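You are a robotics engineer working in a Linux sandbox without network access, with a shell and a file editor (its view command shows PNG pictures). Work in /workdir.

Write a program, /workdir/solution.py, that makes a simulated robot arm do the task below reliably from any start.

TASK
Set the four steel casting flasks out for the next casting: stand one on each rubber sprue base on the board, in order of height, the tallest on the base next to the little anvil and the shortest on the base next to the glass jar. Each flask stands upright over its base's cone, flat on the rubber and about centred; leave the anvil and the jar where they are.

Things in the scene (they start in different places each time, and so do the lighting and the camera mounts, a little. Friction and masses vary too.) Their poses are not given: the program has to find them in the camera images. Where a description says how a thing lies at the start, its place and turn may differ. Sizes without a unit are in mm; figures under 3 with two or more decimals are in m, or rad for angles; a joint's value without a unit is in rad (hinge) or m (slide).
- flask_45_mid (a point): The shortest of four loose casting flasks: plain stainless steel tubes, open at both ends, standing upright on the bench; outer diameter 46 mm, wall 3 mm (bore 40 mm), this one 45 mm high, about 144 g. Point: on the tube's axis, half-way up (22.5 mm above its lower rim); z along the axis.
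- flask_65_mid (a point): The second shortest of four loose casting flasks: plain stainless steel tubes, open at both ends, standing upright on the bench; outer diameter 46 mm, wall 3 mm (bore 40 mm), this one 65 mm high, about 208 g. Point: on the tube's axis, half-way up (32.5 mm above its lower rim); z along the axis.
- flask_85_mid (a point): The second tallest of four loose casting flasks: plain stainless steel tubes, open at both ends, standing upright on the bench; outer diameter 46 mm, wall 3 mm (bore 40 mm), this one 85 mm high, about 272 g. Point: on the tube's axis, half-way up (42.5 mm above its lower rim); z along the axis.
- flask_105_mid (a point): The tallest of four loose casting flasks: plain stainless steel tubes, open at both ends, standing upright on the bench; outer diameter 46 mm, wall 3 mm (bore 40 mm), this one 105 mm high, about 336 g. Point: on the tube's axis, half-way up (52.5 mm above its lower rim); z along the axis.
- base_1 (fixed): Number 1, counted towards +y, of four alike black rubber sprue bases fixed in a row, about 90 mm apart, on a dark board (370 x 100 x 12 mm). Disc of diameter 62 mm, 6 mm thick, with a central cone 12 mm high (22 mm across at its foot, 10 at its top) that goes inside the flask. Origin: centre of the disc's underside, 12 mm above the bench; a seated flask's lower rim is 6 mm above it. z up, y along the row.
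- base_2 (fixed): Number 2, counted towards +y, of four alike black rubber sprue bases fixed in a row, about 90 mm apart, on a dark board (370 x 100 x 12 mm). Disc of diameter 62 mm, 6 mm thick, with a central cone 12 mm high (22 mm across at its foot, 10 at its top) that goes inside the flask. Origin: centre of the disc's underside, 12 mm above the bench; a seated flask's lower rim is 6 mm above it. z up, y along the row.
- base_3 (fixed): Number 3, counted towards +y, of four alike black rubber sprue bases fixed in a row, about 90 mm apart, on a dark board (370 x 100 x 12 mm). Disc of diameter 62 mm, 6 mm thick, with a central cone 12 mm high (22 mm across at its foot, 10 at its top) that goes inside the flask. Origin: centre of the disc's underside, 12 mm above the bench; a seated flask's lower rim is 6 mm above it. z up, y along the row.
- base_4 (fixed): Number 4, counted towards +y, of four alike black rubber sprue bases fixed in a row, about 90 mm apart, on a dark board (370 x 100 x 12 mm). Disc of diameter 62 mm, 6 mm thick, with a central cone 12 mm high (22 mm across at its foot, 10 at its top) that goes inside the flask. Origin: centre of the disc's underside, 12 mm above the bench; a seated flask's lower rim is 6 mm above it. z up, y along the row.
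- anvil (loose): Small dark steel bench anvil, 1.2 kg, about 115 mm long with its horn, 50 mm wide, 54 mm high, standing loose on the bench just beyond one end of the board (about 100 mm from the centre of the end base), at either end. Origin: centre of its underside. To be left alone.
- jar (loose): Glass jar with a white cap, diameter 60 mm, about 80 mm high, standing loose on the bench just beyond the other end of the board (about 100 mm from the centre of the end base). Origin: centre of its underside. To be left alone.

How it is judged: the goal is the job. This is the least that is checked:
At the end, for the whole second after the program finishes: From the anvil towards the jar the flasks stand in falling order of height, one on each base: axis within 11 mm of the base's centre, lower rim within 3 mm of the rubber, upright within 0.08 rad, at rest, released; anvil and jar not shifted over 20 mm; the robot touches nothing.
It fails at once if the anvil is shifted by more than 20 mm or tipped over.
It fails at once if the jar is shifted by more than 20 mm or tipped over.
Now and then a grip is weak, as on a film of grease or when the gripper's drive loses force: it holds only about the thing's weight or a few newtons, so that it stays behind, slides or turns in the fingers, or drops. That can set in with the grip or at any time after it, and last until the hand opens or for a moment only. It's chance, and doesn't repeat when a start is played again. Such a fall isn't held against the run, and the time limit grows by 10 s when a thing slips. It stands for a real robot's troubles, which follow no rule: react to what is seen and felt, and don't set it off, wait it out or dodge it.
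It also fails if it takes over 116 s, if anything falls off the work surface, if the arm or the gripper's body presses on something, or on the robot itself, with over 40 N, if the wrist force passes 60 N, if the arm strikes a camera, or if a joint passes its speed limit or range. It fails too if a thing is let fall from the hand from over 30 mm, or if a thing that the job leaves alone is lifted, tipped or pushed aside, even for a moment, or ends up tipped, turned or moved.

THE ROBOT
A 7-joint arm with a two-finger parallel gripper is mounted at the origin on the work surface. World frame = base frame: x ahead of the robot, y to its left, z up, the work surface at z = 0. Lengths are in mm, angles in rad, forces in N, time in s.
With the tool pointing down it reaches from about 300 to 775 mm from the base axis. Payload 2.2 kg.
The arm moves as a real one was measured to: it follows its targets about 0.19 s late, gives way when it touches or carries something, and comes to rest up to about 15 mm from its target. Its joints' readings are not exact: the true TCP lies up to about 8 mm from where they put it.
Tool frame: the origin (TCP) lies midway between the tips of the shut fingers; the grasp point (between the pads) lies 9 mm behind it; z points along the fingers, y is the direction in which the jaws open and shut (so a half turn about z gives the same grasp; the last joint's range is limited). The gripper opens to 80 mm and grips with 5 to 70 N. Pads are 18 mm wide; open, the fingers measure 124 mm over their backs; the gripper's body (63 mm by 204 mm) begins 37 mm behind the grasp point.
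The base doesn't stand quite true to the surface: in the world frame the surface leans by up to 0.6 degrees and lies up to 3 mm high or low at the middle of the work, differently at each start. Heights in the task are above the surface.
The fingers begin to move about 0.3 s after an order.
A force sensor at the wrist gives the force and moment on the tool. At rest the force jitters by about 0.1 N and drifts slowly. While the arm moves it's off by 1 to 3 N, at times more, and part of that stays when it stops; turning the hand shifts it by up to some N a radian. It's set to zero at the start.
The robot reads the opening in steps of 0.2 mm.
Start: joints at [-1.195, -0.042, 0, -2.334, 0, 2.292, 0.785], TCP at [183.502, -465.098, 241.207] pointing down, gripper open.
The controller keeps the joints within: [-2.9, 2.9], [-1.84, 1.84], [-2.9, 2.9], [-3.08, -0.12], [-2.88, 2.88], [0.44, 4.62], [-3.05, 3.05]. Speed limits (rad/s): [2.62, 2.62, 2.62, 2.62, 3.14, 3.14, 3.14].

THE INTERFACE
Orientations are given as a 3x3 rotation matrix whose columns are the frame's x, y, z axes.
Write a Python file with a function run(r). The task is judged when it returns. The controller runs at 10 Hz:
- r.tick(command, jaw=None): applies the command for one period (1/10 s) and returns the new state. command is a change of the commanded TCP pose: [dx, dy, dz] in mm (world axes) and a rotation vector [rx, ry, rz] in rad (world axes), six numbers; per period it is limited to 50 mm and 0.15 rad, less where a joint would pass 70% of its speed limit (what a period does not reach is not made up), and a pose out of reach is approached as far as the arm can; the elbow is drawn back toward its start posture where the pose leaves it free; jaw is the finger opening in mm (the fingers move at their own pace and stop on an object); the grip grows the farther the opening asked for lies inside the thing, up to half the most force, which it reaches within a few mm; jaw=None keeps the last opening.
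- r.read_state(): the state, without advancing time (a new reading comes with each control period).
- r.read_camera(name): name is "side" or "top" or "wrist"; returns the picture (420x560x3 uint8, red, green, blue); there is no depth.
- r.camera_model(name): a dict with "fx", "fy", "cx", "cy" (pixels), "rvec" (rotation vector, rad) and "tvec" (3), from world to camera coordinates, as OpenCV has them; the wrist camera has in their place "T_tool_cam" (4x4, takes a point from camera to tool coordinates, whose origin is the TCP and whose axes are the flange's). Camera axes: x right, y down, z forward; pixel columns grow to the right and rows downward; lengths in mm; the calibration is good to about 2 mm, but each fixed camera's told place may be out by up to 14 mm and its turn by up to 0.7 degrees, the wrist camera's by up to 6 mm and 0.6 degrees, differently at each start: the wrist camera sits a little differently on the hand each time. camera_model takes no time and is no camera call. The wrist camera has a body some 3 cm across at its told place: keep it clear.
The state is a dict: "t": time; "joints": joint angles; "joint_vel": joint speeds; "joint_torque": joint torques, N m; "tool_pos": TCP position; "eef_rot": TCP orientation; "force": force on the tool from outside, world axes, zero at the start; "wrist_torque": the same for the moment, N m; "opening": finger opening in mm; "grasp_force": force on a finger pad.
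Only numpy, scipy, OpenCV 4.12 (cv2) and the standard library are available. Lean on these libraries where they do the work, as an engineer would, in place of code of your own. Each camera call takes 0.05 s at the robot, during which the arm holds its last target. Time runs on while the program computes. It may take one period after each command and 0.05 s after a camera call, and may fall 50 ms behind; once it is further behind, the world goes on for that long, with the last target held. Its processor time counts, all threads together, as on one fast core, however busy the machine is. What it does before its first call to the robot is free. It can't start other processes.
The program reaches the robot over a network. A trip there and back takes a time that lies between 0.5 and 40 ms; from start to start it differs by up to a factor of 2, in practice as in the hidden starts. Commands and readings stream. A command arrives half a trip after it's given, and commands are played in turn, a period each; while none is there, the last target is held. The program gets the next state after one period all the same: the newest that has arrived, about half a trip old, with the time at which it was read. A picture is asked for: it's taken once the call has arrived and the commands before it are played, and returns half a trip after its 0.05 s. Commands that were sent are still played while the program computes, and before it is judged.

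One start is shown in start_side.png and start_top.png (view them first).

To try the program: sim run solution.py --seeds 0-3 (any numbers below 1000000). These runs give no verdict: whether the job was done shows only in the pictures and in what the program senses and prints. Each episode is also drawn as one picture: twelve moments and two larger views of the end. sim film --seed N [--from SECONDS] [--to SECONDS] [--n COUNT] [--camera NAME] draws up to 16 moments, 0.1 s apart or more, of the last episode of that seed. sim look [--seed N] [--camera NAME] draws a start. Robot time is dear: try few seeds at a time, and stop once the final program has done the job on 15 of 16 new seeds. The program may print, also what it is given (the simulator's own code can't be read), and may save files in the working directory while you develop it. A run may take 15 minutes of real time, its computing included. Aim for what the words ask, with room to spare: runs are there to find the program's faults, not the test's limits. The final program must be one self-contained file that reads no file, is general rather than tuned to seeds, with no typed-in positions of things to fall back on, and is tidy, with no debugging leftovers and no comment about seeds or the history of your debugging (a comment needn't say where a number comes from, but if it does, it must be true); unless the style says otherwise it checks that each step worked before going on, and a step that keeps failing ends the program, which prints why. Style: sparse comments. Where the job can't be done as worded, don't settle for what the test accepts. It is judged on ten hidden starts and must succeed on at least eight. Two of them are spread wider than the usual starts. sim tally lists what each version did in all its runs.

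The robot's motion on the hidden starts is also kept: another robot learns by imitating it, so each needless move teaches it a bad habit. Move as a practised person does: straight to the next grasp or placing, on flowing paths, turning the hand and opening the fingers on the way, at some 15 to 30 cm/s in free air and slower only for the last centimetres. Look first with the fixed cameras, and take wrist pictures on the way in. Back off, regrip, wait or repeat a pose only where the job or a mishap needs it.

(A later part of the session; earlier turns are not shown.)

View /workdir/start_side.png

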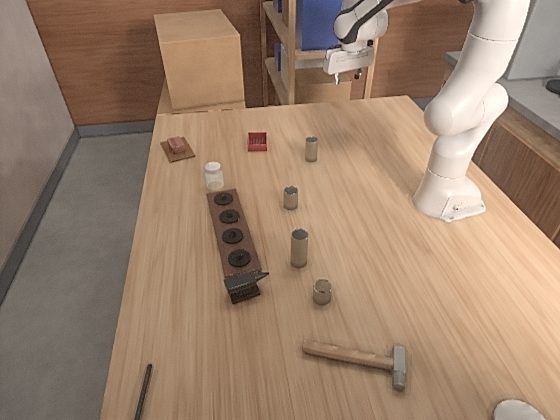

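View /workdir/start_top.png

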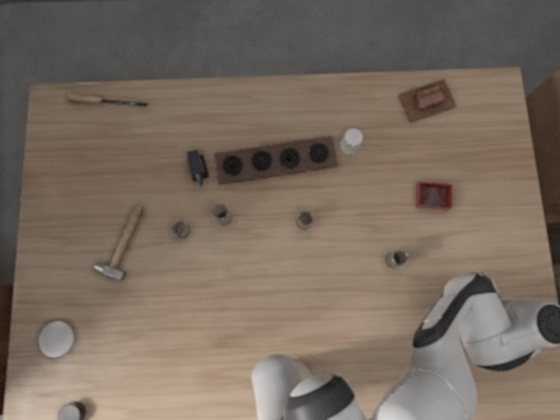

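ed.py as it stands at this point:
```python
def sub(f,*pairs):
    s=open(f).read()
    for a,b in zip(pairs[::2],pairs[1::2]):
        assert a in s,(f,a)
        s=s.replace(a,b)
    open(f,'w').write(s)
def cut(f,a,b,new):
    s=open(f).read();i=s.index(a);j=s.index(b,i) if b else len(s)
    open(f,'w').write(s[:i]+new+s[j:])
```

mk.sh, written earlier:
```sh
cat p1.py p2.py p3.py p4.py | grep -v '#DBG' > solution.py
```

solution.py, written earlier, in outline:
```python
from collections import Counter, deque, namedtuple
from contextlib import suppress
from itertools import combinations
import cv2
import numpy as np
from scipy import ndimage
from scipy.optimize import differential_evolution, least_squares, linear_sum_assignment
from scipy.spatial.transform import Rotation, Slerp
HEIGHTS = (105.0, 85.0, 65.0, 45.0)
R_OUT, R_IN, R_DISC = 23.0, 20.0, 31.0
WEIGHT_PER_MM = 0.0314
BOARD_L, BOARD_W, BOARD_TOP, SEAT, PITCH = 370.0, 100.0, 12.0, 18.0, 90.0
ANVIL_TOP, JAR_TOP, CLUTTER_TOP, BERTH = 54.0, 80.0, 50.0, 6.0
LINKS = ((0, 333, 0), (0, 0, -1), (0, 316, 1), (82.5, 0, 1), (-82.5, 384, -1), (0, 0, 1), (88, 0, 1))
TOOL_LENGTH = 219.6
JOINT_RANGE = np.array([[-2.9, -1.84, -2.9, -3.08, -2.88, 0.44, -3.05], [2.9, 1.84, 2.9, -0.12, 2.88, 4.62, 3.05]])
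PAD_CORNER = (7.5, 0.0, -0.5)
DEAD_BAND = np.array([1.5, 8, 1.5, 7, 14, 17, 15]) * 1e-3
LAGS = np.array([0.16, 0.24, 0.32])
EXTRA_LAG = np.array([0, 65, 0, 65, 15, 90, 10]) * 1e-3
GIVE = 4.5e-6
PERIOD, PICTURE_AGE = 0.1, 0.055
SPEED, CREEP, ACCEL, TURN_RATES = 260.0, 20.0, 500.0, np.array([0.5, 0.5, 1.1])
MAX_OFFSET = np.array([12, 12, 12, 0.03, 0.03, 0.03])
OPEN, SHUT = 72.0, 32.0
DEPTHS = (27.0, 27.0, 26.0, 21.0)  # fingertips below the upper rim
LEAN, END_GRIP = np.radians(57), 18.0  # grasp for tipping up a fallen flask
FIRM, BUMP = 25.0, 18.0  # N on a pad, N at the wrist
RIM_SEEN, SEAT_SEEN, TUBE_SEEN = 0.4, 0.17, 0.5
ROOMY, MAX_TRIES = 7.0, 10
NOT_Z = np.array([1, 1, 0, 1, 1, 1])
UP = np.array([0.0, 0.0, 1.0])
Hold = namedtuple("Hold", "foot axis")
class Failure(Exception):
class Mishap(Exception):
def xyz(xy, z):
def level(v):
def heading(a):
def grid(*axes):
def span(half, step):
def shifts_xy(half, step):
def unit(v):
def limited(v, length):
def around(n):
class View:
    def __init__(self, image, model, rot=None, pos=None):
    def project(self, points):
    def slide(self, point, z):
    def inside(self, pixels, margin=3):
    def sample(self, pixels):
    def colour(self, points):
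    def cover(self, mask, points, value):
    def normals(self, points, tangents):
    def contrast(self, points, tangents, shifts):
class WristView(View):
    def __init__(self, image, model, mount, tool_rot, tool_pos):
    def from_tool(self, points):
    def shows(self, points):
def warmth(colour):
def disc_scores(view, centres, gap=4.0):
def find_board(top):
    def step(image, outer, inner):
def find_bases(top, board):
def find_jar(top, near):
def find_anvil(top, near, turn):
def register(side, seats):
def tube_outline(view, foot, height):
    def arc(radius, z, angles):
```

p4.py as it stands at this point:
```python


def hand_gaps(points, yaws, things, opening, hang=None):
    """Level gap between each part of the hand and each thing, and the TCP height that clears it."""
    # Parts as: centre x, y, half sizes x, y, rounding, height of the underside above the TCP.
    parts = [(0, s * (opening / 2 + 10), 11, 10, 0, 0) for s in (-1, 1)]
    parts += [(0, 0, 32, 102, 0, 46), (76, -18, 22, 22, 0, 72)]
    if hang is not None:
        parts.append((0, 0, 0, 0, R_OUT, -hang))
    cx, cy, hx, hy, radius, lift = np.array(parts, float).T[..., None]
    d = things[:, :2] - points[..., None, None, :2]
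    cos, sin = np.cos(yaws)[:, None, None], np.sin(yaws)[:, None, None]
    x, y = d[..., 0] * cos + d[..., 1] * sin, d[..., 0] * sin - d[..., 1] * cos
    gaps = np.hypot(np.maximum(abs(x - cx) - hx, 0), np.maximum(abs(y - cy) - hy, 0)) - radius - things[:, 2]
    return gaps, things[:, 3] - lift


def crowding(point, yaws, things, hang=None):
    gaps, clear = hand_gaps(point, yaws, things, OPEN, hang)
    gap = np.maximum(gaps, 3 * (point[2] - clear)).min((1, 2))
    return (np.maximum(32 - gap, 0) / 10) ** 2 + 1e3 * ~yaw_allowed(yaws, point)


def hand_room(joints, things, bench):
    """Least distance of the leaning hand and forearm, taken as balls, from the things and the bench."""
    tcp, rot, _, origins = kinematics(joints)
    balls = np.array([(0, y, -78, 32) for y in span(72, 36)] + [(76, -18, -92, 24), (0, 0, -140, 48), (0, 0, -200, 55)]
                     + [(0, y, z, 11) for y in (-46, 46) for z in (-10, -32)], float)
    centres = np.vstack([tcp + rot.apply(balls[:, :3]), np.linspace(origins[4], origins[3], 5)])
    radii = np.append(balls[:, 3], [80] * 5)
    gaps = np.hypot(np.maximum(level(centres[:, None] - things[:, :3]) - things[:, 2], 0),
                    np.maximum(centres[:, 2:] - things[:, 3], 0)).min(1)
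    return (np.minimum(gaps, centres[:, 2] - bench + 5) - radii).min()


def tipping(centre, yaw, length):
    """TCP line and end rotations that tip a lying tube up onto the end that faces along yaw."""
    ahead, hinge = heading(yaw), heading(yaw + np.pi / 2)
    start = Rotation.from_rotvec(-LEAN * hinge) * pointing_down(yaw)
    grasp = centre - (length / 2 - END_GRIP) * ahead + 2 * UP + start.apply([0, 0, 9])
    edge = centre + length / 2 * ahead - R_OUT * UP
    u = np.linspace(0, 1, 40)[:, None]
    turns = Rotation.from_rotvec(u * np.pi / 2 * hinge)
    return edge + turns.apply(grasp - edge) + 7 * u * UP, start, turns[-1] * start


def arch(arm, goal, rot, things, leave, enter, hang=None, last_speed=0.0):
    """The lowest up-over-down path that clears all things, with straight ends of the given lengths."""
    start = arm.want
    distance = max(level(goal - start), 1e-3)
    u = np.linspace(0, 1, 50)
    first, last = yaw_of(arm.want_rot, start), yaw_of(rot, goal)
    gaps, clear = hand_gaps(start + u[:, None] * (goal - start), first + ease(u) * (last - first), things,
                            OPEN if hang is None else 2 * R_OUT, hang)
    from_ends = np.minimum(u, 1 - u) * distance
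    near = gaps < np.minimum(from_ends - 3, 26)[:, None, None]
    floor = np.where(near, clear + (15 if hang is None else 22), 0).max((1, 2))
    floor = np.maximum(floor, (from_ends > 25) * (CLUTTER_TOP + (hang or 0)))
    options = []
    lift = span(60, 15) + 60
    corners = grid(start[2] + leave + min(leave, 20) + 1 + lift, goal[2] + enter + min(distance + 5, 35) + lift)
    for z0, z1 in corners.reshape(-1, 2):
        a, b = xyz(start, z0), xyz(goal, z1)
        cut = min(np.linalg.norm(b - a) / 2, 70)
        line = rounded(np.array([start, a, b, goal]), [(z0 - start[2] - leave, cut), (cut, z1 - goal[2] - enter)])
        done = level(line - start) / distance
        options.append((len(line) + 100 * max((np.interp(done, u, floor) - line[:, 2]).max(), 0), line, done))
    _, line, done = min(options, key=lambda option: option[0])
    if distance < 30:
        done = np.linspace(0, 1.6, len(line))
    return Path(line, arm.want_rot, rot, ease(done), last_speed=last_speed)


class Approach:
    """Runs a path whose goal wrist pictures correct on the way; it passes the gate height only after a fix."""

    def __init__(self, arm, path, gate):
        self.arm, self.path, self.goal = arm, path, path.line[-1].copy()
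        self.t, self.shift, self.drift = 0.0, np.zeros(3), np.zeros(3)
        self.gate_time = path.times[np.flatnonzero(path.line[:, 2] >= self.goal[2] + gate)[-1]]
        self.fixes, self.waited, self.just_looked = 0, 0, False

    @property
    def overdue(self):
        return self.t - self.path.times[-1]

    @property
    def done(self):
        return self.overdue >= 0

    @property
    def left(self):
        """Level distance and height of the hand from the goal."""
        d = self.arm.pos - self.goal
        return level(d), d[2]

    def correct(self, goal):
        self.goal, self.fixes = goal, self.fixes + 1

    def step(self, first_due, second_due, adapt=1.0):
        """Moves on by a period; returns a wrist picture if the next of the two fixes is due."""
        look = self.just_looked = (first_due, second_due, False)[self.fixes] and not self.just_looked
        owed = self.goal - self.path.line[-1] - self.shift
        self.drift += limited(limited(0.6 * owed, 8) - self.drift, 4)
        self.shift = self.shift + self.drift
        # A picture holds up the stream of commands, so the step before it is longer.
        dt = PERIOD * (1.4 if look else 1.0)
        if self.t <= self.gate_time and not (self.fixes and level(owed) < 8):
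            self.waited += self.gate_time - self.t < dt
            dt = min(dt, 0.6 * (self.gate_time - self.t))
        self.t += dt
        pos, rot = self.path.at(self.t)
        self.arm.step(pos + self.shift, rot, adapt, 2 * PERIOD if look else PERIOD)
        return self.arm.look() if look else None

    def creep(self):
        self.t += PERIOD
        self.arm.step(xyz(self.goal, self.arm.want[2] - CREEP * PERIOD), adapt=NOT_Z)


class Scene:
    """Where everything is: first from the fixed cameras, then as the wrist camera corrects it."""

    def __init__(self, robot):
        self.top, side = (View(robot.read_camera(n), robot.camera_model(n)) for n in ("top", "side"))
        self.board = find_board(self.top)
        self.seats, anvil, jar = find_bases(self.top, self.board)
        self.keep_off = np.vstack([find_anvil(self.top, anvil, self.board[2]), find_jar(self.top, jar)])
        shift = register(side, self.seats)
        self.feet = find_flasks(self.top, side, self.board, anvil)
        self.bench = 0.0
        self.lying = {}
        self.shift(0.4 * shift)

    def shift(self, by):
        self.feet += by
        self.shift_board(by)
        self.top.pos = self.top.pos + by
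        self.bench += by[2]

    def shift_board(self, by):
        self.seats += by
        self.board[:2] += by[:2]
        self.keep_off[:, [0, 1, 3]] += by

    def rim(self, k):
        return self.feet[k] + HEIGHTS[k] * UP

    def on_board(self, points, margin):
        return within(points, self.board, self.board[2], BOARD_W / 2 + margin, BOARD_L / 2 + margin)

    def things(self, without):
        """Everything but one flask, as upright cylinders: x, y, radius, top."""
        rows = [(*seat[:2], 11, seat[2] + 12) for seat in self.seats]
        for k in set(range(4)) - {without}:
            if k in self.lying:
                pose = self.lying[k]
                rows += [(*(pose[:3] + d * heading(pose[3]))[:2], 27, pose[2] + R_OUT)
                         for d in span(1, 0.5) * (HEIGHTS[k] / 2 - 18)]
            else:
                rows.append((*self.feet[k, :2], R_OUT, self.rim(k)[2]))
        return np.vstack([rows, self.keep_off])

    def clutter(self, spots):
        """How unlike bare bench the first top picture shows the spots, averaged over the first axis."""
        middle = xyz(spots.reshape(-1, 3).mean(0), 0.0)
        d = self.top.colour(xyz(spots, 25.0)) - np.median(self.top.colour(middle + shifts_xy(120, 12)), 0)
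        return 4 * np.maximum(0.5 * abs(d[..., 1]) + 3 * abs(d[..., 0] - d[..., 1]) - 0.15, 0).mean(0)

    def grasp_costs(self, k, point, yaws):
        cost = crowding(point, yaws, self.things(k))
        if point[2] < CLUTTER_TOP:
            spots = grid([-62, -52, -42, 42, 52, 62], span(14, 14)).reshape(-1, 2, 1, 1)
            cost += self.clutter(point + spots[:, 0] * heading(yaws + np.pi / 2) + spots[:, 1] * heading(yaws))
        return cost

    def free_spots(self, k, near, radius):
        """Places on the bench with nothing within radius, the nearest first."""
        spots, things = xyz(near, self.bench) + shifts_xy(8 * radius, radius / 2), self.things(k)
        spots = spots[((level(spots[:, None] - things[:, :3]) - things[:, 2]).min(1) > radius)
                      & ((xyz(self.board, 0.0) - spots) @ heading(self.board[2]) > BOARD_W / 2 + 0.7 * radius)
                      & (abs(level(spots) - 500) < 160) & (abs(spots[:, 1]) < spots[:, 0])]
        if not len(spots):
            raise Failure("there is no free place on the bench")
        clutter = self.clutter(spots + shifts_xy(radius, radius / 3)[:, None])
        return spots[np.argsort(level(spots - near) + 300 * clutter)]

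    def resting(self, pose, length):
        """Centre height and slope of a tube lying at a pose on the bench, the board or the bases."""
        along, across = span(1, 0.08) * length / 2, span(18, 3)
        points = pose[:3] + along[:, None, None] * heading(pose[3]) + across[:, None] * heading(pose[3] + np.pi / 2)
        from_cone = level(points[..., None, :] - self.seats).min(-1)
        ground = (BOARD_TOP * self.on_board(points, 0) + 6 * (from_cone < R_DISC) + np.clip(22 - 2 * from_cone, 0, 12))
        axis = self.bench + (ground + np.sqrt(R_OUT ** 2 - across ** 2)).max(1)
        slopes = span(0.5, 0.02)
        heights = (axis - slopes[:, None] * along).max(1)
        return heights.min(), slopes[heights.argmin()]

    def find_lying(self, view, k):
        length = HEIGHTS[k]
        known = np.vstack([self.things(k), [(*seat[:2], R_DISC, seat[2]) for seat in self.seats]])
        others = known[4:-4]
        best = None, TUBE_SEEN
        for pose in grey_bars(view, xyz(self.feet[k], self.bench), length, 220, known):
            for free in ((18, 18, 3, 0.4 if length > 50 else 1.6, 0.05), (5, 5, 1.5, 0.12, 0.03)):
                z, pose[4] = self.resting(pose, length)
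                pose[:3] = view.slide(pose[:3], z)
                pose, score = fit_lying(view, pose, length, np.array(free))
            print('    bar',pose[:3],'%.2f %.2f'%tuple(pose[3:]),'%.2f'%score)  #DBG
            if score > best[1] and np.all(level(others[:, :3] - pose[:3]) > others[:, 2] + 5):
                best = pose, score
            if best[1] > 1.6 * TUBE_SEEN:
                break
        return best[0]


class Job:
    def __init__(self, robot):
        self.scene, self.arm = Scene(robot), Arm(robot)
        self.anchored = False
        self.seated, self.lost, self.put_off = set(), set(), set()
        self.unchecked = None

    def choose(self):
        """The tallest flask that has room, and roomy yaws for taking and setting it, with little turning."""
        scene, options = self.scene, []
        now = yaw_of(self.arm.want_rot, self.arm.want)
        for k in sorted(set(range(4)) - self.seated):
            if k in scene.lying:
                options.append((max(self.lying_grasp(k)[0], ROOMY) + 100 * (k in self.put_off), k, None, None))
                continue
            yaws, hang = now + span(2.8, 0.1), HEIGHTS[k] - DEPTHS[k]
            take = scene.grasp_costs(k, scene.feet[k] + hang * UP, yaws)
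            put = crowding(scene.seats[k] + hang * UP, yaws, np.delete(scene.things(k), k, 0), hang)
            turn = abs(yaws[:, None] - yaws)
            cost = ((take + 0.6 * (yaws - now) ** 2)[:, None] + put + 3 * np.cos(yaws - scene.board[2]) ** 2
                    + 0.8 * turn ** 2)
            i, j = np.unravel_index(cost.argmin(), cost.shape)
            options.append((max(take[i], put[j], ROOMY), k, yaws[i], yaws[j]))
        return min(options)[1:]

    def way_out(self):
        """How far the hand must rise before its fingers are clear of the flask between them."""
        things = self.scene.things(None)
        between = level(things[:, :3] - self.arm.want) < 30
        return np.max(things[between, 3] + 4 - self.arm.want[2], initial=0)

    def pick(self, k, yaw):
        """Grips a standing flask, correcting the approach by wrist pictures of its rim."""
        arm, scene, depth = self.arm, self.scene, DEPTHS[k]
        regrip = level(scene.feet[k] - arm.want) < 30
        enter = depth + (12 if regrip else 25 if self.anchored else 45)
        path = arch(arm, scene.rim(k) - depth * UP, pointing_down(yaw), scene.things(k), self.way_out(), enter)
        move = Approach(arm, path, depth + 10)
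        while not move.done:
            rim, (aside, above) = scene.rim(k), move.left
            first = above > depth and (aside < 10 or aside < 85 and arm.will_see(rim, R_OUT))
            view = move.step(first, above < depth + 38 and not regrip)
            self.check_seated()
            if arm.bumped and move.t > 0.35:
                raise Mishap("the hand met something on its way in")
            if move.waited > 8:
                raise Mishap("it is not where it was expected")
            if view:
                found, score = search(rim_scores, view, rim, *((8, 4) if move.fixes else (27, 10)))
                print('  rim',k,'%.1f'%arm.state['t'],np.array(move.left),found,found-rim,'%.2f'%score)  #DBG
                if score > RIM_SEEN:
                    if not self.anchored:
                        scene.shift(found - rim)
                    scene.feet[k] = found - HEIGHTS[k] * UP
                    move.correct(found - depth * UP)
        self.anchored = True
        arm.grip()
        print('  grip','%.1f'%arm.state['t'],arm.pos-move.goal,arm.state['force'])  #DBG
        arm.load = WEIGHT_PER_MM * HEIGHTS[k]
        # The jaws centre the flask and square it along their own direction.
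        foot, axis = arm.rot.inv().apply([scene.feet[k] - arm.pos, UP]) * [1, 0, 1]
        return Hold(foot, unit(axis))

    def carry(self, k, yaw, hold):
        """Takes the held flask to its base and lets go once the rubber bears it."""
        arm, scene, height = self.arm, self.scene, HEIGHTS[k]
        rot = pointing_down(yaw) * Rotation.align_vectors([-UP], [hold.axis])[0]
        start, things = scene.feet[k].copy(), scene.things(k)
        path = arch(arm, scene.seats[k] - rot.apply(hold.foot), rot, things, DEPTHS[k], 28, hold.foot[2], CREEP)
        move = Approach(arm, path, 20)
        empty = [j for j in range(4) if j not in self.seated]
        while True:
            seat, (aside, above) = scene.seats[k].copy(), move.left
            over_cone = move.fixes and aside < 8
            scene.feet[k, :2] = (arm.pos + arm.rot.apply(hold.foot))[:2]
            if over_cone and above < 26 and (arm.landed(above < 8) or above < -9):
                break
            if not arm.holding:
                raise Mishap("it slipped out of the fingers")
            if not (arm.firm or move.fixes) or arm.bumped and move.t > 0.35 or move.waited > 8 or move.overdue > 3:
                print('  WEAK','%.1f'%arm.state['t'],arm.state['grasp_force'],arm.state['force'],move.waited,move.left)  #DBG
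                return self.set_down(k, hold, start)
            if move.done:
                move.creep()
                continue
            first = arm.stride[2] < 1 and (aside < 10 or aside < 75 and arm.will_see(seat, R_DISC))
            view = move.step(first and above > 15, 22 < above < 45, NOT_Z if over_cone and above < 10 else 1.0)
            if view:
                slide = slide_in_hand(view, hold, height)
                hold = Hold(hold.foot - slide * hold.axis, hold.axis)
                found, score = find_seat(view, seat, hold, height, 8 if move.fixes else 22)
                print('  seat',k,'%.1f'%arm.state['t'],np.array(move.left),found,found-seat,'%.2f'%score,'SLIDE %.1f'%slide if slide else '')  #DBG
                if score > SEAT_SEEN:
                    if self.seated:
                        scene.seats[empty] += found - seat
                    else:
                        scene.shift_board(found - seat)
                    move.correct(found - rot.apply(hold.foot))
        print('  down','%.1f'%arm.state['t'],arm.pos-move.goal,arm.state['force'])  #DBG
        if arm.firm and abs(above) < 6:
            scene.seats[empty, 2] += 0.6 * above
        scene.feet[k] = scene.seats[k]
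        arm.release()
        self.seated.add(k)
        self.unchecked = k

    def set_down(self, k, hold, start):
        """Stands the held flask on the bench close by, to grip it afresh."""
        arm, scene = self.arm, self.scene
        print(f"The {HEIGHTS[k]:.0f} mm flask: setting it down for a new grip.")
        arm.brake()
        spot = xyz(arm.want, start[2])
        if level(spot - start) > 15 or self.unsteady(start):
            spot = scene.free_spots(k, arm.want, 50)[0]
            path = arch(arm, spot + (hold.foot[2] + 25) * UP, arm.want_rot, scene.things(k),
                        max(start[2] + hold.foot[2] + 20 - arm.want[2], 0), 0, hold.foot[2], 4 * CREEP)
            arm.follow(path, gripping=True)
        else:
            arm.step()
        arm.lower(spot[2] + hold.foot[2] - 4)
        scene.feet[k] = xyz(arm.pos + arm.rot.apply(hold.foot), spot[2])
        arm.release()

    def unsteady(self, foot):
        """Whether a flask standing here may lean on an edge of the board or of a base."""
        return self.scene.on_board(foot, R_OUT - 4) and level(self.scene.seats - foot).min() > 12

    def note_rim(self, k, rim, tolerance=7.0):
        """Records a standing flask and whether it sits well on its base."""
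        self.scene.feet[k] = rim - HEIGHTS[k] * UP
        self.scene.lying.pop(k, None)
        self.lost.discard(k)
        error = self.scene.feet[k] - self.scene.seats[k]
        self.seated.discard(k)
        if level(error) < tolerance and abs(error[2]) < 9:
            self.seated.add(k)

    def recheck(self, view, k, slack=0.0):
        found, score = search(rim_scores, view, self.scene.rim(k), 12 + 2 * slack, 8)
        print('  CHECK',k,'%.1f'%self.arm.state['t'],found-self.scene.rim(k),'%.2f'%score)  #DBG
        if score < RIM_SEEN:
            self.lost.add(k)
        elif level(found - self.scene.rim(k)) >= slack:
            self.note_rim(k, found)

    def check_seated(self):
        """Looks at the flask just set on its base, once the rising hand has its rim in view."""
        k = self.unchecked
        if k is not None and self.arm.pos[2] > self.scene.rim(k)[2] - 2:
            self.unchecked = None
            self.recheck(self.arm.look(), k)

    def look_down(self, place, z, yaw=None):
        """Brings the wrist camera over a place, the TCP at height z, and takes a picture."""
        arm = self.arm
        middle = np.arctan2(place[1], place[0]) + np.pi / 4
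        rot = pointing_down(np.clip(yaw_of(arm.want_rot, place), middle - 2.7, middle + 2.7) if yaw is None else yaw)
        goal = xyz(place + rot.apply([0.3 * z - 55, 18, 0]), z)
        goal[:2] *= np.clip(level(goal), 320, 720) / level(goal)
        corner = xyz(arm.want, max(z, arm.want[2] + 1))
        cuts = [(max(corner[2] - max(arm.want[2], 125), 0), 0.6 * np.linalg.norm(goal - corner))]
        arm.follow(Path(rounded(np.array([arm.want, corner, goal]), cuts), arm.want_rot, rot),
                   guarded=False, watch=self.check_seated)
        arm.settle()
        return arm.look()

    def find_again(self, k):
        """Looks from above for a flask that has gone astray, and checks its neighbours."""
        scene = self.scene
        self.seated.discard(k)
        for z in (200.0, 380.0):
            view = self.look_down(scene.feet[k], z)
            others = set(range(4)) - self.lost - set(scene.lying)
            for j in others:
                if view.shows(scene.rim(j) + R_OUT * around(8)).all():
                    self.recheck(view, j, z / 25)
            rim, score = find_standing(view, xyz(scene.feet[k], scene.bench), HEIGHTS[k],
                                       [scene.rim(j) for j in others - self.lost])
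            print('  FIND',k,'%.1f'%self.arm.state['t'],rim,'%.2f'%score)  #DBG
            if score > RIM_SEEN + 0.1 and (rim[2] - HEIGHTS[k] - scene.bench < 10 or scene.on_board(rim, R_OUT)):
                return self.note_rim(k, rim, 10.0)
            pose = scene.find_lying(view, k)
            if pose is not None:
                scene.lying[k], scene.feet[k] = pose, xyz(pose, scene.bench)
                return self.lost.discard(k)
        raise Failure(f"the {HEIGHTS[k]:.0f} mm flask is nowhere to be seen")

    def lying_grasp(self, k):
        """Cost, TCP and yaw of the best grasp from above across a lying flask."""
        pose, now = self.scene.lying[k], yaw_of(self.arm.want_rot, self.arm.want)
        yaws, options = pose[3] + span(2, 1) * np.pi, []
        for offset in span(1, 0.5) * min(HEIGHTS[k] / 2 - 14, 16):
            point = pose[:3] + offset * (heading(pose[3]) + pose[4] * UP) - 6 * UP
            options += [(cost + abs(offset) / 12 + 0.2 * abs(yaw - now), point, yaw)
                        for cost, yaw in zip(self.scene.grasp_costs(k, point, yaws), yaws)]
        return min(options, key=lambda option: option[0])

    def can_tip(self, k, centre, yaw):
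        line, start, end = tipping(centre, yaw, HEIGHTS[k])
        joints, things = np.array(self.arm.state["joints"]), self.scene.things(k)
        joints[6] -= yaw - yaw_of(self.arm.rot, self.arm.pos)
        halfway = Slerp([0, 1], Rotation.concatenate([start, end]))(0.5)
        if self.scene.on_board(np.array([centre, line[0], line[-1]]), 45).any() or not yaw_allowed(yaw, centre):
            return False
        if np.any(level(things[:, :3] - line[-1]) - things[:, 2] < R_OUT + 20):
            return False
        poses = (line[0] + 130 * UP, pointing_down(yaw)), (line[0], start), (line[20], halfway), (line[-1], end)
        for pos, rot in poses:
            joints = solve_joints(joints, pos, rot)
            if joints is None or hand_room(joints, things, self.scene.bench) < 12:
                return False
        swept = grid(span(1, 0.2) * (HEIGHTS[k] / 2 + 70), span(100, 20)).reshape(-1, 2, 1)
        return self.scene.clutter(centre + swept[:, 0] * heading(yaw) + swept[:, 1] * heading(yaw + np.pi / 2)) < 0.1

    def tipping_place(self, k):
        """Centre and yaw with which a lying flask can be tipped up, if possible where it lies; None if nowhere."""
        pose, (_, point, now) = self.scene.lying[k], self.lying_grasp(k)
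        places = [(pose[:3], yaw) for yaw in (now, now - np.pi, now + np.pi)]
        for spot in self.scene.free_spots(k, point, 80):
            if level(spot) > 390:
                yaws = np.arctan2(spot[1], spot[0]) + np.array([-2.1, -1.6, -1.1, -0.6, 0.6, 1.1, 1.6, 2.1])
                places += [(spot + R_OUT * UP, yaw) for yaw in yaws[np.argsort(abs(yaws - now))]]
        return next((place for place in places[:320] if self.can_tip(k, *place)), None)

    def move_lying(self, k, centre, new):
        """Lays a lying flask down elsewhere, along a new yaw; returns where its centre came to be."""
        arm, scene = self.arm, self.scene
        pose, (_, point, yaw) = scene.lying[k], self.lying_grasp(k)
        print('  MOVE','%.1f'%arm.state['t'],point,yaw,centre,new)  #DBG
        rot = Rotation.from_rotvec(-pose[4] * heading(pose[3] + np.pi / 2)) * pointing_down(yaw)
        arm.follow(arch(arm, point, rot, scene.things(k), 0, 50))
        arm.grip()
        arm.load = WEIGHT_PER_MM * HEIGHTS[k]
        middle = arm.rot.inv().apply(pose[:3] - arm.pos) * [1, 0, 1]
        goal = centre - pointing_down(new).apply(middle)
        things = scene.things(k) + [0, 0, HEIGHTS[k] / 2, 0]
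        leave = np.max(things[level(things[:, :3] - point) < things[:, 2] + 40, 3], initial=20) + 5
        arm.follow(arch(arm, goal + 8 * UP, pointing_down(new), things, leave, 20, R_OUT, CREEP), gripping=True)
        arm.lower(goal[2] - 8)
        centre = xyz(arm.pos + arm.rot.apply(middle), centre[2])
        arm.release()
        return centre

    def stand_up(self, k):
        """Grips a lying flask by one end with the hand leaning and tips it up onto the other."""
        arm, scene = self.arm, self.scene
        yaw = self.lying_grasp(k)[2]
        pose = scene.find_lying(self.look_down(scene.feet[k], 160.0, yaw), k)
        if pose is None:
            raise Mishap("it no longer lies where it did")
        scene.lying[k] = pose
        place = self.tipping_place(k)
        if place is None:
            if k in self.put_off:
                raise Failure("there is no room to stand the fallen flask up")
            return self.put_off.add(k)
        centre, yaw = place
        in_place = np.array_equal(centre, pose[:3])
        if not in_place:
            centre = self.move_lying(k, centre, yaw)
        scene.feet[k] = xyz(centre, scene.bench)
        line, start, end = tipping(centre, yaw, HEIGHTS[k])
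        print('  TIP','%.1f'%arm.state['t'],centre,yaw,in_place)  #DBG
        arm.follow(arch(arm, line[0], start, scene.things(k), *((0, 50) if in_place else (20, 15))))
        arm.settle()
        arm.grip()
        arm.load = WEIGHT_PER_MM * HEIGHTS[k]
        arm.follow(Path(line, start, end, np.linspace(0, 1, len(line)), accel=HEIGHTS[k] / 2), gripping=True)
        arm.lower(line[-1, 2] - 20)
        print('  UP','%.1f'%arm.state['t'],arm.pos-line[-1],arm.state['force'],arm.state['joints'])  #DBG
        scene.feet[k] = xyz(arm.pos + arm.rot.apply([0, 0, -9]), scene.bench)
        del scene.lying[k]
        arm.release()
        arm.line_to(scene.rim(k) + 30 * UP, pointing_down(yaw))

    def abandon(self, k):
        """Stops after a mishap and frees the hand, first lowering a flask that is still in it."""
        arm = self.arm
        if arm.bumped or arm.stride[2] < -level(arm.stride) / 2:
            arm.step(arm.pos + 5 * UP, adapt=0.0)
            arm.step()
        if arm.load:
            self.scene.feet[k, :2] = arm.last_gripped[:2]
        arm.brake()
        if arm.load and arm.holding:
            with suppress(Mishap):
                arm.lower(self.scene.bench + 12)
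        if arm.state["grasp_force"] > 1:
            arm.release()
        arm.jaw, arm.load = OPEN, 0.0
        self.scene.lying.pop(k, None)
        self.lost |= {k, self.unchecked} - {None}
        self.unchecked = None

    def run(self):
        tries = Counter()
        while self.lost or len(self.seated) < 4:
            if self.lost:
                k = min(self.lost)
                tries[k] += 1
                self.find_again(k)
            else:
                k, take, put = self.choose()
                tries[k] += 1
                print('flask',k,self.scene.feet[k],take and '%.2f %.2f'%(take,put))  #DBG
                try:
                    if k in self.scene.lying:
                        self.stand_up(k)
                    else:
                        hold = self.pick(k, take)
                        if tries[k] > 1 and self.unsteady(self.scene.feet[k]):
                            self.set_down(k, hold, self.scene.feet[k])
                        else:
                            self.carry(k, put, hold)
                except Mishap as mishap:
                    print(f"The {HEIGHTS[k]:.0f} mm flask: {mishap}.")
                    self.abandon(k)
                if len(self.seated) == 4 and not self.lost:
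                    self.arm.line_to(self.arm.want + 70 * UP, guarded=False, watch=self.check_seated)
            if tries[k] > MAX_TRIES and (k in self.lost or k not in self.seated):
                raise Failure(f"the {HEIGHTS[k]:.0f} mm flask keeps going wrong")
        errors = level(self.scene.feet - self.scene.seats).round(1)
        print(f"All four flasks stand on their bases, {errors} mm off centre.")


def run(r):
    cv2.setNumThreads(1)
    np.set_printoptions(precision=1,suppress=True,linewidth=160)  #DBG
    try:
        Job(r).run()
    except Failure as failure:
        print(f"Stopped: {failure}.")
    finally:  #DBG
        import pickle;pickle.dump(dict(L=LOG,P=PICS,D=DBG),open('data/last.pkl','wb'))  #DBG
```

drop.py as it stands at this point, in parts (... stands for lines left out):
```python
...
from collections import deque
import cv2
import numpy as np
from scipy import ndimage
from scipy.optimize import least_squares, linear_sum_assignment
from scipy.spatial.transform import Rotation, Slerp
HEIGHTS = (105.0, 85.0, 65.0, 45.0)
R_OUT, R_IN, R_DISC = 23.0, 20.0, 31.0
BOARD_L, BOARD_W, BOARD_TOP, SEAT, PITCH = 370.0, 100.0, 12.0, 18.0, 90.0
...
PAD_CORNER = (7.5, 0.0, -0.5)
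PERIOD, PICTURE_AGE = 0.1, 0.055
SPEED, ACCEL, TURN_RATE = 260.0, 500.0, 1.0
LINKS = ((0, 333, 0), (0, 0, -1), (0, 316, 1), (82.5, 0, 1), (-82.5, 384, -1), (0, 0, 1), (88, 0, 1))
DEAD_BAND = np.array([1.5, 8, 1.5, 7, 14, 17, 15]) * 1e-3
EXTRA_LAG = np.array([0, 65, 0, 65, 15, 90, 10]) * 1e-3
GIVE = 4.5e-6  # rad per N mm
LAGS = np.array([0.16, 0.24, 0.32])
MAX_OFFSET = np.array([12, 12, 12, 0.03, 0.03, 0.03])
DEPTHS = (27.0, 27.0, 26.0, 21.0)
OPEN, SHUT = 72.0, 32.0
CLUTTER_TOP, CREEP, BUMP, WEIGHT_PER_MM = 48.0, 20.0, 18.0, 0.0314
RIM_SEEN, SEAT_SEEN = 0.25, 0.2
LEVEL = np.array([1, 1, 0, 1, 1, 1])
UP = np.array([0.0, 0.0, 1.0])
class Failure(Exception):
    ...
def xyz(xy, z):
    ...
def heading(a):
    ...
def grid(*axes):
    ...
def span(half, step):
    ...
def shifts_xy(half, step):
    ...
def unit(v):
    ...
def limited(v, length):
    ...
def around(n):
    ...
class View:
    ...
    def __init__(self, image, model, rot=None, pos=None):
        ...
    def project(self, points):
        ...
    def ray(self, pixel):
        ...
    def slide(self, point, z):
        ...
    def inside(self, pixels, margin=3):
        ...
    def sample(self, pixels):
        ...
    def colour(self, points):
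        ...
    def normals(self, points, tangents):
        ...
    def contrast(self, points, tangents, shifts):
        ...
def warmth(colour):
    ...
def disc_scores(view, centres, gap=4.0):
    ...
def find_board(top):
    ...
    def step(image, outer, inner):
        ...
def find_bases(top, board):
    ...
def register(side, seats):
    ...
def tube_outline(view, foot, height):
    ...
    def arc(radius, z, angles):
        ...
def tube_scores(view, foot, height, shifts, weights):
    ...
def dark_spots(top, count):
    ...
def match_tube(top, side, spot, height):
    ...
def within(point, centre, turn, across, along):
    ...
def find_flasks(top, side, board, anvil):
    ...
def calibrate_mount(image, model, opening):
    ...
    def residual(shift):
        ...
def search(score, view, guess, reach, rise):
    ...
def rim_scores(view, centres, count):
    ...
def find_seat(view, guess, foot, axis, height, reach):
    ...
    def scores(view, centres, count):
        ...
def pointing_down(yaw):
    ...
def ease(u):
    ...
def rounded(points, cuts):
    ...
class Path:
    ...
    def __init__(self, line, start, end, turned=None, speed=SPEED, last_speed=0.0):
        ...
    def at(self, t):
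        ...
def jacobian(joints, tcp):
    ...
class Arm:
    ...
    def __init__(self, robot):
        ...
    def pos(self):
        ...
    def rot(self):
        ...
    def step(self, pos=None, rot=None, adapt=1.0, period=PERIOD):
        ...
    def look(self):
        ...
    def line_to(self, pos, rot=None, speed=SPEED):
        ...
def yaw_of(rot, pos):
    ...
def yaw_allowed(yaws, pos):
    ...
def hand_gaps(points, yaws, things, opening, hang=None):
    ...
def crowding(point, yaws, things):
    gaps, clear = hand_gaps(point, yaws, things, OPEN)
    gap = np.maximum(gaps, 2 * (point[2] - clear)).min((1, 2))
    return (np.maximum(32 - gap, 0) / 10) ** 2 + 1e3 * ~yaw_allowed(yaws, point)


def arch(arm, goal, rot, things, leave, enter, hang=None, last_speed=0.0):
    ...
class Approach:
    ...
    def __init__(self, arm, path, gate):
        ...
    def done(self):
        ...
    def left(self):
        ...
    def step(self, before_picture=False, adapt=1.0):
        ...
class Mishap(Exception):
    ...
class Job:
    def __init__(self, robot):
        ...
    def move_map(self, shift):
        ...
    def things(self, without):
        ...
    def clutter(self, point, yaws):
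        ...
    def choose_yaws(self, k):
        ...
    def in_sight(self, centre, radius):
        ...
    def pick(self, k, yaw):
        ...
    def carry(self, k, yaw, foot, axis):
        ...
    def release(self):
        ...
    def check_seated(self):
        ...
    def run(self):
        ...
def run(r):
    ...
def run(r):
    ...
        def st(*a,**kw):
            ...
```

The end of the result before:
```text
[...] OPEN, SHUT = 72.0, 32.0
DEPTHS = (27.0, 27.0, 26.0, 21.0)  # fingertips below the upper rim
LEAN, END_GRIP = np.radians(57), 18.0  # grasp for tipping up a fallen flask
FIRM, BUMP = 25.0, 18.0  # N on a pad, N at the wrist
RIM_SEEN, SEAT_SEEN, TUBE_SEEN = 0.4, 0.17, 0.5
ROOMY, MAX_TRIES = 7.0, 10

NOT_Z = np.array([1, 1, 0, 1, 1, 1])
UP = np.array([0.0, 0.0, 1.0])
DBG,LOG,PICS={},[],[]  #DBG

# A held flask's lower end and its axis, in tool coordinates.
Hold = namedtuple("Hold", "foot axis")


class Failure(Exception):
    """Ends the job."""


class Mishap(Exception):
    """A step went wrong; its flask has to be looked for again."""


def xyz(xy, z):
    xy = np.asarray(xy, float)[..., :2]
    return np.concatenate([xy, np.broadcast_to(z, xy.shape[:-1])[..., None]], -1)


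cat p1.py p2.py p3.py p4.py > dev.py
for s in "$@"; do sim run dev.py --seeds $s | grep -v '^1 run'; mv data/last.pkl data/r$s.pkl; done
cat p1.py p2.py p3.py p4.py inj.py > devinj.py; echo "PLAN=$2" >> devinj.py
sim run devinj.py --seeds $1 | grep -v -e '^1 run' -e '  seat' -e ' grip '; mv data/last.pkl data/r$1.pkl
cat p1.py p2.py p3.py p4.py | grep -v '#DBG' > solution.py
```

```bash
cd /workdir && cat > t12a.py <<'E'
from solution import *
import pickle
class R:
    def __init__(s,d):s.d=d
    def read_camera(s,n):return s.d[n]
    def camera_model(s,n):return s.d[n+'_m']
out=[]
for sd in range(60):
    d=pickle.load(open(f'data/s{sd}.pkl','rb'));out.append((Scene(R(d)).__dict__,d['state']))
pickle.dump(out,open('data/scenes.pkl','wb'))
E
cat > t12.py <<'E'
from solution import *
import pickle,time,sys
class A:pass
W=[];TT=[];C=[]
for sd,(dd,st) in enumerate(pickle.load(open('data/scenes.pkl','rb'))):
    J=Job.__new__(Job);J.scene=S=Scene.__new__(Scene);S.__dict__=dd
    J.arm=a=A();a.want=np.array(st['tool_pos']);a.want_rot=Rotation.from_matrix(st['eef_rot']);J.seated=set();J.put_off=set();T=0
    for _ in range(4):
        k,take,put=J.choose();hang=HEIGHTS[k]-DEPTHS[k];th=S.things(k)
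        for goal,y,lv,en,h in ((S.feet[k]+hang*UP,take,J.way_out(),DEPTHS[k]+25,None),(S.seats[k]+hang*UP,put,DEPTHS[k],28,hang)):
            t0=time.process_time();P=arch(a,goal,pointing_down(y),th,lv,en,h);C.append(time.process_time()-t0);T+=P.times[-1];ys=yaw_of(a.want_rot,a.want)+P.turned*P.spin[2]
            real=th.copy();real[-6:,2:]-=BERTH
            g,c=hand_gaps(P.line,ys,real,OPEN if h is None else 46,h);v=P.line[:,2,None,None]-c
            G=np.where((g>0)&(v>0),np.hypot(g,v),np.maximum(g,v));G[:,:,:4]=99
            if h is None:G[:,:,level(th[:,:3]-a.want)<5]=99
            i,p,j=np.unravel_index(G.argmin(),G.shape);W.append(G.min())
            if G.min()<float(sys.argv[1]):print(sd,k,'carry' if h else 'go','%d/%d'%(i,len(G)),'part',p,'thing',j,real[j].round(),'gap %.0f v %.0f'%(g[i,p,j],v[i,p,j]),'lev',level(P.line[i]-P.line[0]).round(),level(P.line[i]-goal).round(),'zmax',P.line[:,2].max().round())
            a.want,a.want_rot=goal,pointing_down(y)
        S.feet[k]=S.seats[k];J.seated.add(k)
    TT.append(T)
print(np.percentile(W,[0,1,5,25]).round(1),np.mean(TT),np.max(TT),np.mean(C))
E
python3 t12a.py; python3 t12.py 12
```

```text
0 3 carry 227/348 part 4 thing 5 [647.   6.  23. 103.] gap 7 v -4 lev 404.0 175.0 zmax 131.0
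1 1 carry 40/130 part 4 thing 6 [560.  27.  23.  45.] gap 4 v 10 lev 43.0 137.0 zmax 130.0
1 2 carry 205/272 part 4 thing 5 [647. 104.  23. 103.] gap 12 v -2 lev 373.0 69.0 zmax 141.0
1 3 go 139/166 part 2 thing 4 [664.  15.  23. 123.] gap -0 v -0 lev 183.0 0.0 zmax 148.0
1 3 carry 25/189 part 2 thing 4 [664.  15.  23. 123.] gap -3 v -3 lev 3.0 258.0 zmax 121.0
2 1 carry 54/223 part 4 thing 5 [475. 219.  23.  65.] gap -1 v 1 lev 63.0 293.0 zmax 136.0
3 2 carry 250/320 part 4 thing 5 [671. -23.  23. 103.] gap 4 v -1 lev 463.0 74.0 zmax 143.0
3 3 carry 93/151 part 4 thing 6 [ 670. -112.   23.   83.] gap 11 v -5 lev 137.0 71.0 zmax 102.0
5 2 carry 100/171 part 4 thing 5 [643. -14.  23. 103.] gap 5 v 1 lev 132.0 76.0 zmax 144.0
6 0 carry 69/239 part 4 thing 5 [550. 121.  23.  65.] gap 1 v 2 lev 93.0 296.0 zmax 156.0
7 0 carry 126/239 part 4 thing 4 [564.  19.  23.  85.] gap 8 v -4 lev 207.0 172.0 zmax 169.0
7 3 carry 180/243 part 4 thing 6 [682.  44.  23.  83.] gap -3 v -7 lev 321.0 81.0 zmax 101.0
8 2 carry 204/286 part 4 thing 5 [611.  93.  23. 103.] gap -5 v -5 lev 370.0 98.0 zmax 142.0
8 3 carry 124/187 part 4 thing 6 [599. 184.  23.  83.] gap -3 v -5 lev 200.0 81.0 zmax 103.0
9 2 carry 152/225 part 4 thing 5 [622.  -5.  23. 103.] gap -3 v -4 lev 257.0 81.0 zmax 141.0
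10 1 carry 121/222 part 4 thing 4 [ 633. -169.   23.  123.] gap -6 v -5 lev 162.0 124.0 zmax 180.0
11 2 carry 124/190 part 4 thing 5 [ 590. -134.   23.  103.] gap 12 v -4 lev 199.0 68.0 zmax 139.0
12 2 carry 138/208 part 4 thing 5 [657. -30.  23. 103.] gap 2 v -4 lev 229.0 76.0 zmax 140.0
13 0 carry 135/347 part 4 thing 12 [ 553. -124.   31.   80.] gap -1 v -1 lev 216.0 379.0 zmax 159.0
13 3 carry 140/202 part 4 thing 6 [566.  74.  23.  83.] gap 0 v -8 lev 241.0 79.0 zmax 100.0
14 1 carry 50/212 part 4 thing 5 [ 533. -183.   23.   65.] gap 0 v 0 lev 55.0 279.0 zmax 136.0
14 3 carry 197/258 part 4 thing 6 [672. -62.  23.  83.] gap 2 v -6 lev 356.0 77.0 zmax 101.0
17 2 carry 95/166 part 4 thing 5 [ 598. -200.   23.  103.] gap 2 v 1 lev 122.0 76.0 zmax 144.0
17 3 carry 103/191 part 4 thing 12 [598.  79.  31.  80.] gap -4 v -3 lev 157.0 131.0 zmax 103.0
18 1 carry 33/178 part 4 thing 6 [540. 147.  23.  45.] gap 0 v 4 lev 30.0 246.0 zmax 132.0
19 2 carry 162/310 part 4 thing 4 [608. -26.  23. 123.] gap -6 v -6 lev 246.0 217.0 zmax 162.0
19 3 carry 186/304 part 4 thing 5 [625.  60.  23. 103.] gap 1 v 10 lev 289.0 168.0 zmax 140.0
21 2 carry 0/103 part 3 thing 5 [582. -96.  23. 103.] gap -1 v 8 lev 0.0 125.0 zmax 109.0
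21 3 carry 221/288 part 4 thing 6 [597.  -7.  23.  83.] gap -6 v -6 lev 404.0 89.0 zmax 102.0
22 2 carry 186/254 part 4 thing 5 [621.  13.  23. 103.] gap 8 v -3 lev 333.0 71.0 zmax 141.0
24 1 carry 166/249 part 4 thing 4 [676.  86.  23. 123.] gap 3 v 1 lev 279.0 79.0 zmax 186.0
24 3 carry 172/264 part 4 thing 6 [676. -92.  23.  83.] gap -0 v 10 lev 283.0 127.0 zmax 118.0
25 0 carry 63/240 part 4 thing 5 [497. -82.  23.  65.] gap 0 v 2 lev 81.0 310.0 zmax 156.0
25 3 go 151/155 part 3 thing 5 [642.  86.  23. 103.] gap 8 v -1 lev 189.0 0.0 zmax 122.0
25 3 carry 116/177 part 4 thing 6 [638.  -6.  23.  83.] gap -1 v -5 lev 184.0 77.0 zmax 103.0
26 2 carry 100/220 part 4 thing 12 [ 580. -136.   31.   80.] gap -2 v -1 lev 147.0 195.0 zmax 119.0
27 0 carry 46/204 part 4 thing 6 [ 463. -218.   23.   45.] gap 2 v 8 lev 56.0 272.0 zmax 153.0
28 3 carry 215/296 part 4 thing 6 [642. -79.  23.  83.] gap 1 v 11 lev 370.0 105.0 zmax 119.0
30 3 carry 167/228 part 4 thing 6 [601. -10.  23.  83.] gap -1 v -7 lev 296.0 77.0 zmax 101.0
31 3 carry 115/179 part 4 thing 6 [623.  15.  23.  83.] gap -1 v -5 lev 182.0 83.0 zmax 103.0
32 1 carry 151/263 part 4 thing 4 [646.  -7.  23. 123.] gap -3 v -2 lev 255.0 124.0 zmax 198.0
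33 2 carry 169/238 part 4 thing 5 [651.  14.  23. 103.] gap 8 v -2 lev 291.0 73.0 zmax 142.0
34 0 carry 133/311 part 4 thing 5 [551. -31.  23.  65.] gap -4 v -3 lev 231.0 311.0 zmax 155.0
34 1 carry 45/188 part 4 thing 6 [458. 190.  23.  45.] gap 2 v 9 lev 54.0 242.0 zmax 133.0
35 0 carry 58/218 part 4 thing 6 [ 481. -203.   23.   45.] gap 0 v 10 lev 80.0 276.0 zmax 154.0
35 3 carry 193/252 part 4 thing 6 [651. 105.  23.  83.] gap 4 v -6 lev 348.0 73.0 zmax 101.0
36 0 carry 149/253 part 4 thing 5 [518.  -5.  23.  65.] gap 5 v 3 lev 263.0 163.0 zmax 154.0
38 0 carry 54/190 part 4 thing 4 [518. -37.  23.  85.] gap -6 v -5 lev 52.0 217.0 zmax 170.0
38 3 carry 186/305 part 4 thing 5 [684.  38.  23. 103.] gap 9 v -6 lev 321.0 171.0 zmax 130.0
39 0 carry 192/323 part 4 thing 4 [525.  14.  23.  85.] gap -5 v -5 lev 331.0 217.0 zmax 159.0
41 0 carry 64/285 part 4 thing 6 [ 504. -215.   23.   45.] gap 4 v 9 lev 93.0 398.0 zmax 155.0
41 1 carry 151/232 part 4 thing 4 [644. 154.  23. 123.] gap 3 v -0 lev 247.0 75.0 zmax 185.0
42 1 carry 0/170 part 3 thing 4 [625.  54.  23. 123.] gap 4 v 7 lev 0.0 181.0 zmax 178.0
42 3 carry 58/107 part 0 thing 6 [ 638. -129.   23.   83.] gap 6 v 6 lev 82.0 56.0 zmax 93.0
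44 2 carry 134/199 part 4 thing 5 [608. -51.  23. 103.] gap 11 v -3 lev 220.0 66.0 zmax 140.0
44 3 carry 67/176 part 4 thing 12 [542. 230.  31.  80.] gap -1 v 0 lev 83.0 164.0 zmax 114.0
45 3 carry 214/274 part 4 thing 6 [697.  22.  23.  83.] gap 3 v -6 lev 391.0 75.0 zmax 102.0
46 2 carry 213/288 part 4 thing 5 [683.  -1.  23. 103.] gap -4 v -3 lev 389.0 85.0 zmax 142.0
47 2 carry 233/314 part 4 thing 5 [651.  49.  23. 103.] gap -4 v -4 lev 428.0 96.0 zmax 142.0
48 0 carry 79/159 part 4 thing 4 [ 476. -155.   23.   85.] gap -6 v -6 lev 104.0 115.0 zmax 158.0
48 1 carry 0/153 part 3 thing 4 [ 578. -131.   23.  123.] gap 6 v 7 lev 0.0 147.0 zmax 176.0
48 3 carry 105/155 part 4 thing 12 [531. 238.  31.  80.] gap -1 v 2 lev 152.0 54.0 zmax 109.0
49 0 carry 88/170 part 4 thing 4 [542. 126.  23.  85.] gap 12 v -5 lev 122.0 119.0 zmax 158.0
49 1 carry 65/121 part 0 thing 4 [675. 131.  23. 123.] gap 9 v 2 lev 92.0 70.0 zmax 129.0
49 2 carry 54/214 part 4 thing 6 [ 492. -194.   23.   45.] gap 1 v 9 lev 73.0 276.0 zmax 114.0
50 1 carry 170/247 part 4 thing 4 [615. -13.  23. 123.] gap 9 v 1 lev 294.0 67.0 zmax 184.0
51 2 carry 0/139 part 3 thing 5 [636. -77.  23. 103.] gap -10 v 8 lev 0.0 154.0 zmax 138.0
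51 3 carry 172/229 part 4 thing 6 [649.  13.  23.  83.] gap 11 v -6 lev 305.0 69.0 zmax 101.0
52 3 carry 176/236 part 4 thing 6 [707. -26.  23.  83.] gap 7 v -7 lev 313.0 75.0 zmax 101.0
53 1 carry 195/283 part 4 thing 4 [633. -20.  23. 123.] gap -1 v -1 lev 346.0 88.0 zmax 186.0
54 3 carry 189/248 part 4 thing 6 [617.  11.  23.  83.] gap 10 v -6 lev 340.0 73.0 zmax 101.0
55 3 carry 161/333 part 4 thing 4 [ 588. -114.   23.  123.] gap -4 v -9 lev 248.0 265.0 zmax 147.0
56 0 carry 94/195 part 4 thing 10 [555. 125.  27.  54.] gap 1 v 10 lev 152.0 158.0 zmax 153.0
56 1 carry 131/233 part 4 thing 4 [552.  18.  23. 123.] gap -6 v -4 lev 182.0 125.0 zmax 180.0
56 2 carry 0/136 part 3 thing 5 [560. -73.  23. 103.] gap -19 v 8 lev 0.0 139.0 zmax 142.0
57 3 carry 180/352 part 4 thing 4 [673. -86.  23. 123.] gap 5 v -9 lev 286.0 265.0 zmax 147.0
58 2 carry 113/186 part 4 thing 5 [672.   1.  23. 103.] gap -3 v -3 lev 168.0 81.0 zmax 142.0
59 3 carry 202/281 part 4 thing 6 [637. -43.  23.  83.] gap 0 v 11 lev 344.0 101.0 zmax 119.0
[-6.3 -4.9 -0.6 18.6] 21.042817946024897 24.161454080423635 0.010918777943749996
```

```bash
cd /workdir && python3 - <<'E'
from ed import *
sub('p4.py','''    u = np.linspace(0, 1, 50)
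    first''','''    u = np.linspace(0.01, 0.99, 60)
    first''')
sub('p4.py','''100 * max((np.interp(done, u, floor) - line[:, 2]).max(), 0), line, done))''','''10 * np.maximum(floor - np.interp(u, done, line[:, 2]), 0).sum(), line, done))''')
sub('p4.py','''3 * (point[2] - clear)).min((1, 2))
    return (np.maximum(32 - gap, 0) / 10) ** 2 + 1e3''','''2 * (point[2] - clear)).min((1, 2))
    return (np.maximum(32 - gap, 0) / 10) ** 2 + (np.maximum(16 - gap, 0) / 2) ** 2 + 1e3''')
E
bash mk.sh; python3 t12.py 17
```

```text
1 3 go 139/166 part 2 thing 4 [664.  15.  23. 123.] gap -0 v -0 lev 183.0 0.0 zmax 148.0
1 3 carry 25/228 part 2 thing 4 [664.  15.  23. 123.] gap -1 v -3 lev 1.0 260.0 zmax 174.0
17 2 go 117/136 part 2 thing 4 [ 589. -291.   23.  123.] gap 16 v -2 lev 133.0 0.0 zmax 149.0
17 2 carry 19/191 part 2 thing 4 [ 589. -291.   23.  123.] gap 16 v 0 lev 0.0 198.0 zmax 174.0
18 0 go 255/256 part 1 thing 5 [ 406. -143.   23.   65.] gap 5 v 13 lev 434.0 0.0 zmax 241.0
21 2 carry 0/103 part 3 thing 5 [582. -96.  23. 103.] gap 7 v 8 lev 0.0 125.0 zmax 109.0
25 3 go 141/155 part 3 thing 4 [646. 172.  23. 123.] gap 13 v -1 lev 189.0 0.0 zmax 122.0
25 3 carry 14/201 part 3 thing 4 [646. 172.  23. 123.] gap 13 v 1 lev 0.0 260.0 zmax 141.0
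48 3 go 197/198 part 3 thing 12 [531. 238.  31.  80.] gap -31 v 16 lev 295.0 0.0 zmax 107.0
48 3 carry 0/192 part 3 thing 12 [531. 238.  31.  80.] gap -31 v 16 lev 0.0 206.0 zmax 154.0
56 2 carry 0/161 part 3 thing 5 [560. -73.  23. 103.] gap -22 v 8 lev 0.0 139.0 zmax 171.0
[-0.9 13.1 18.7 25. ] 21.658655210430165 24.67961815740543 0.010988662900000013
```

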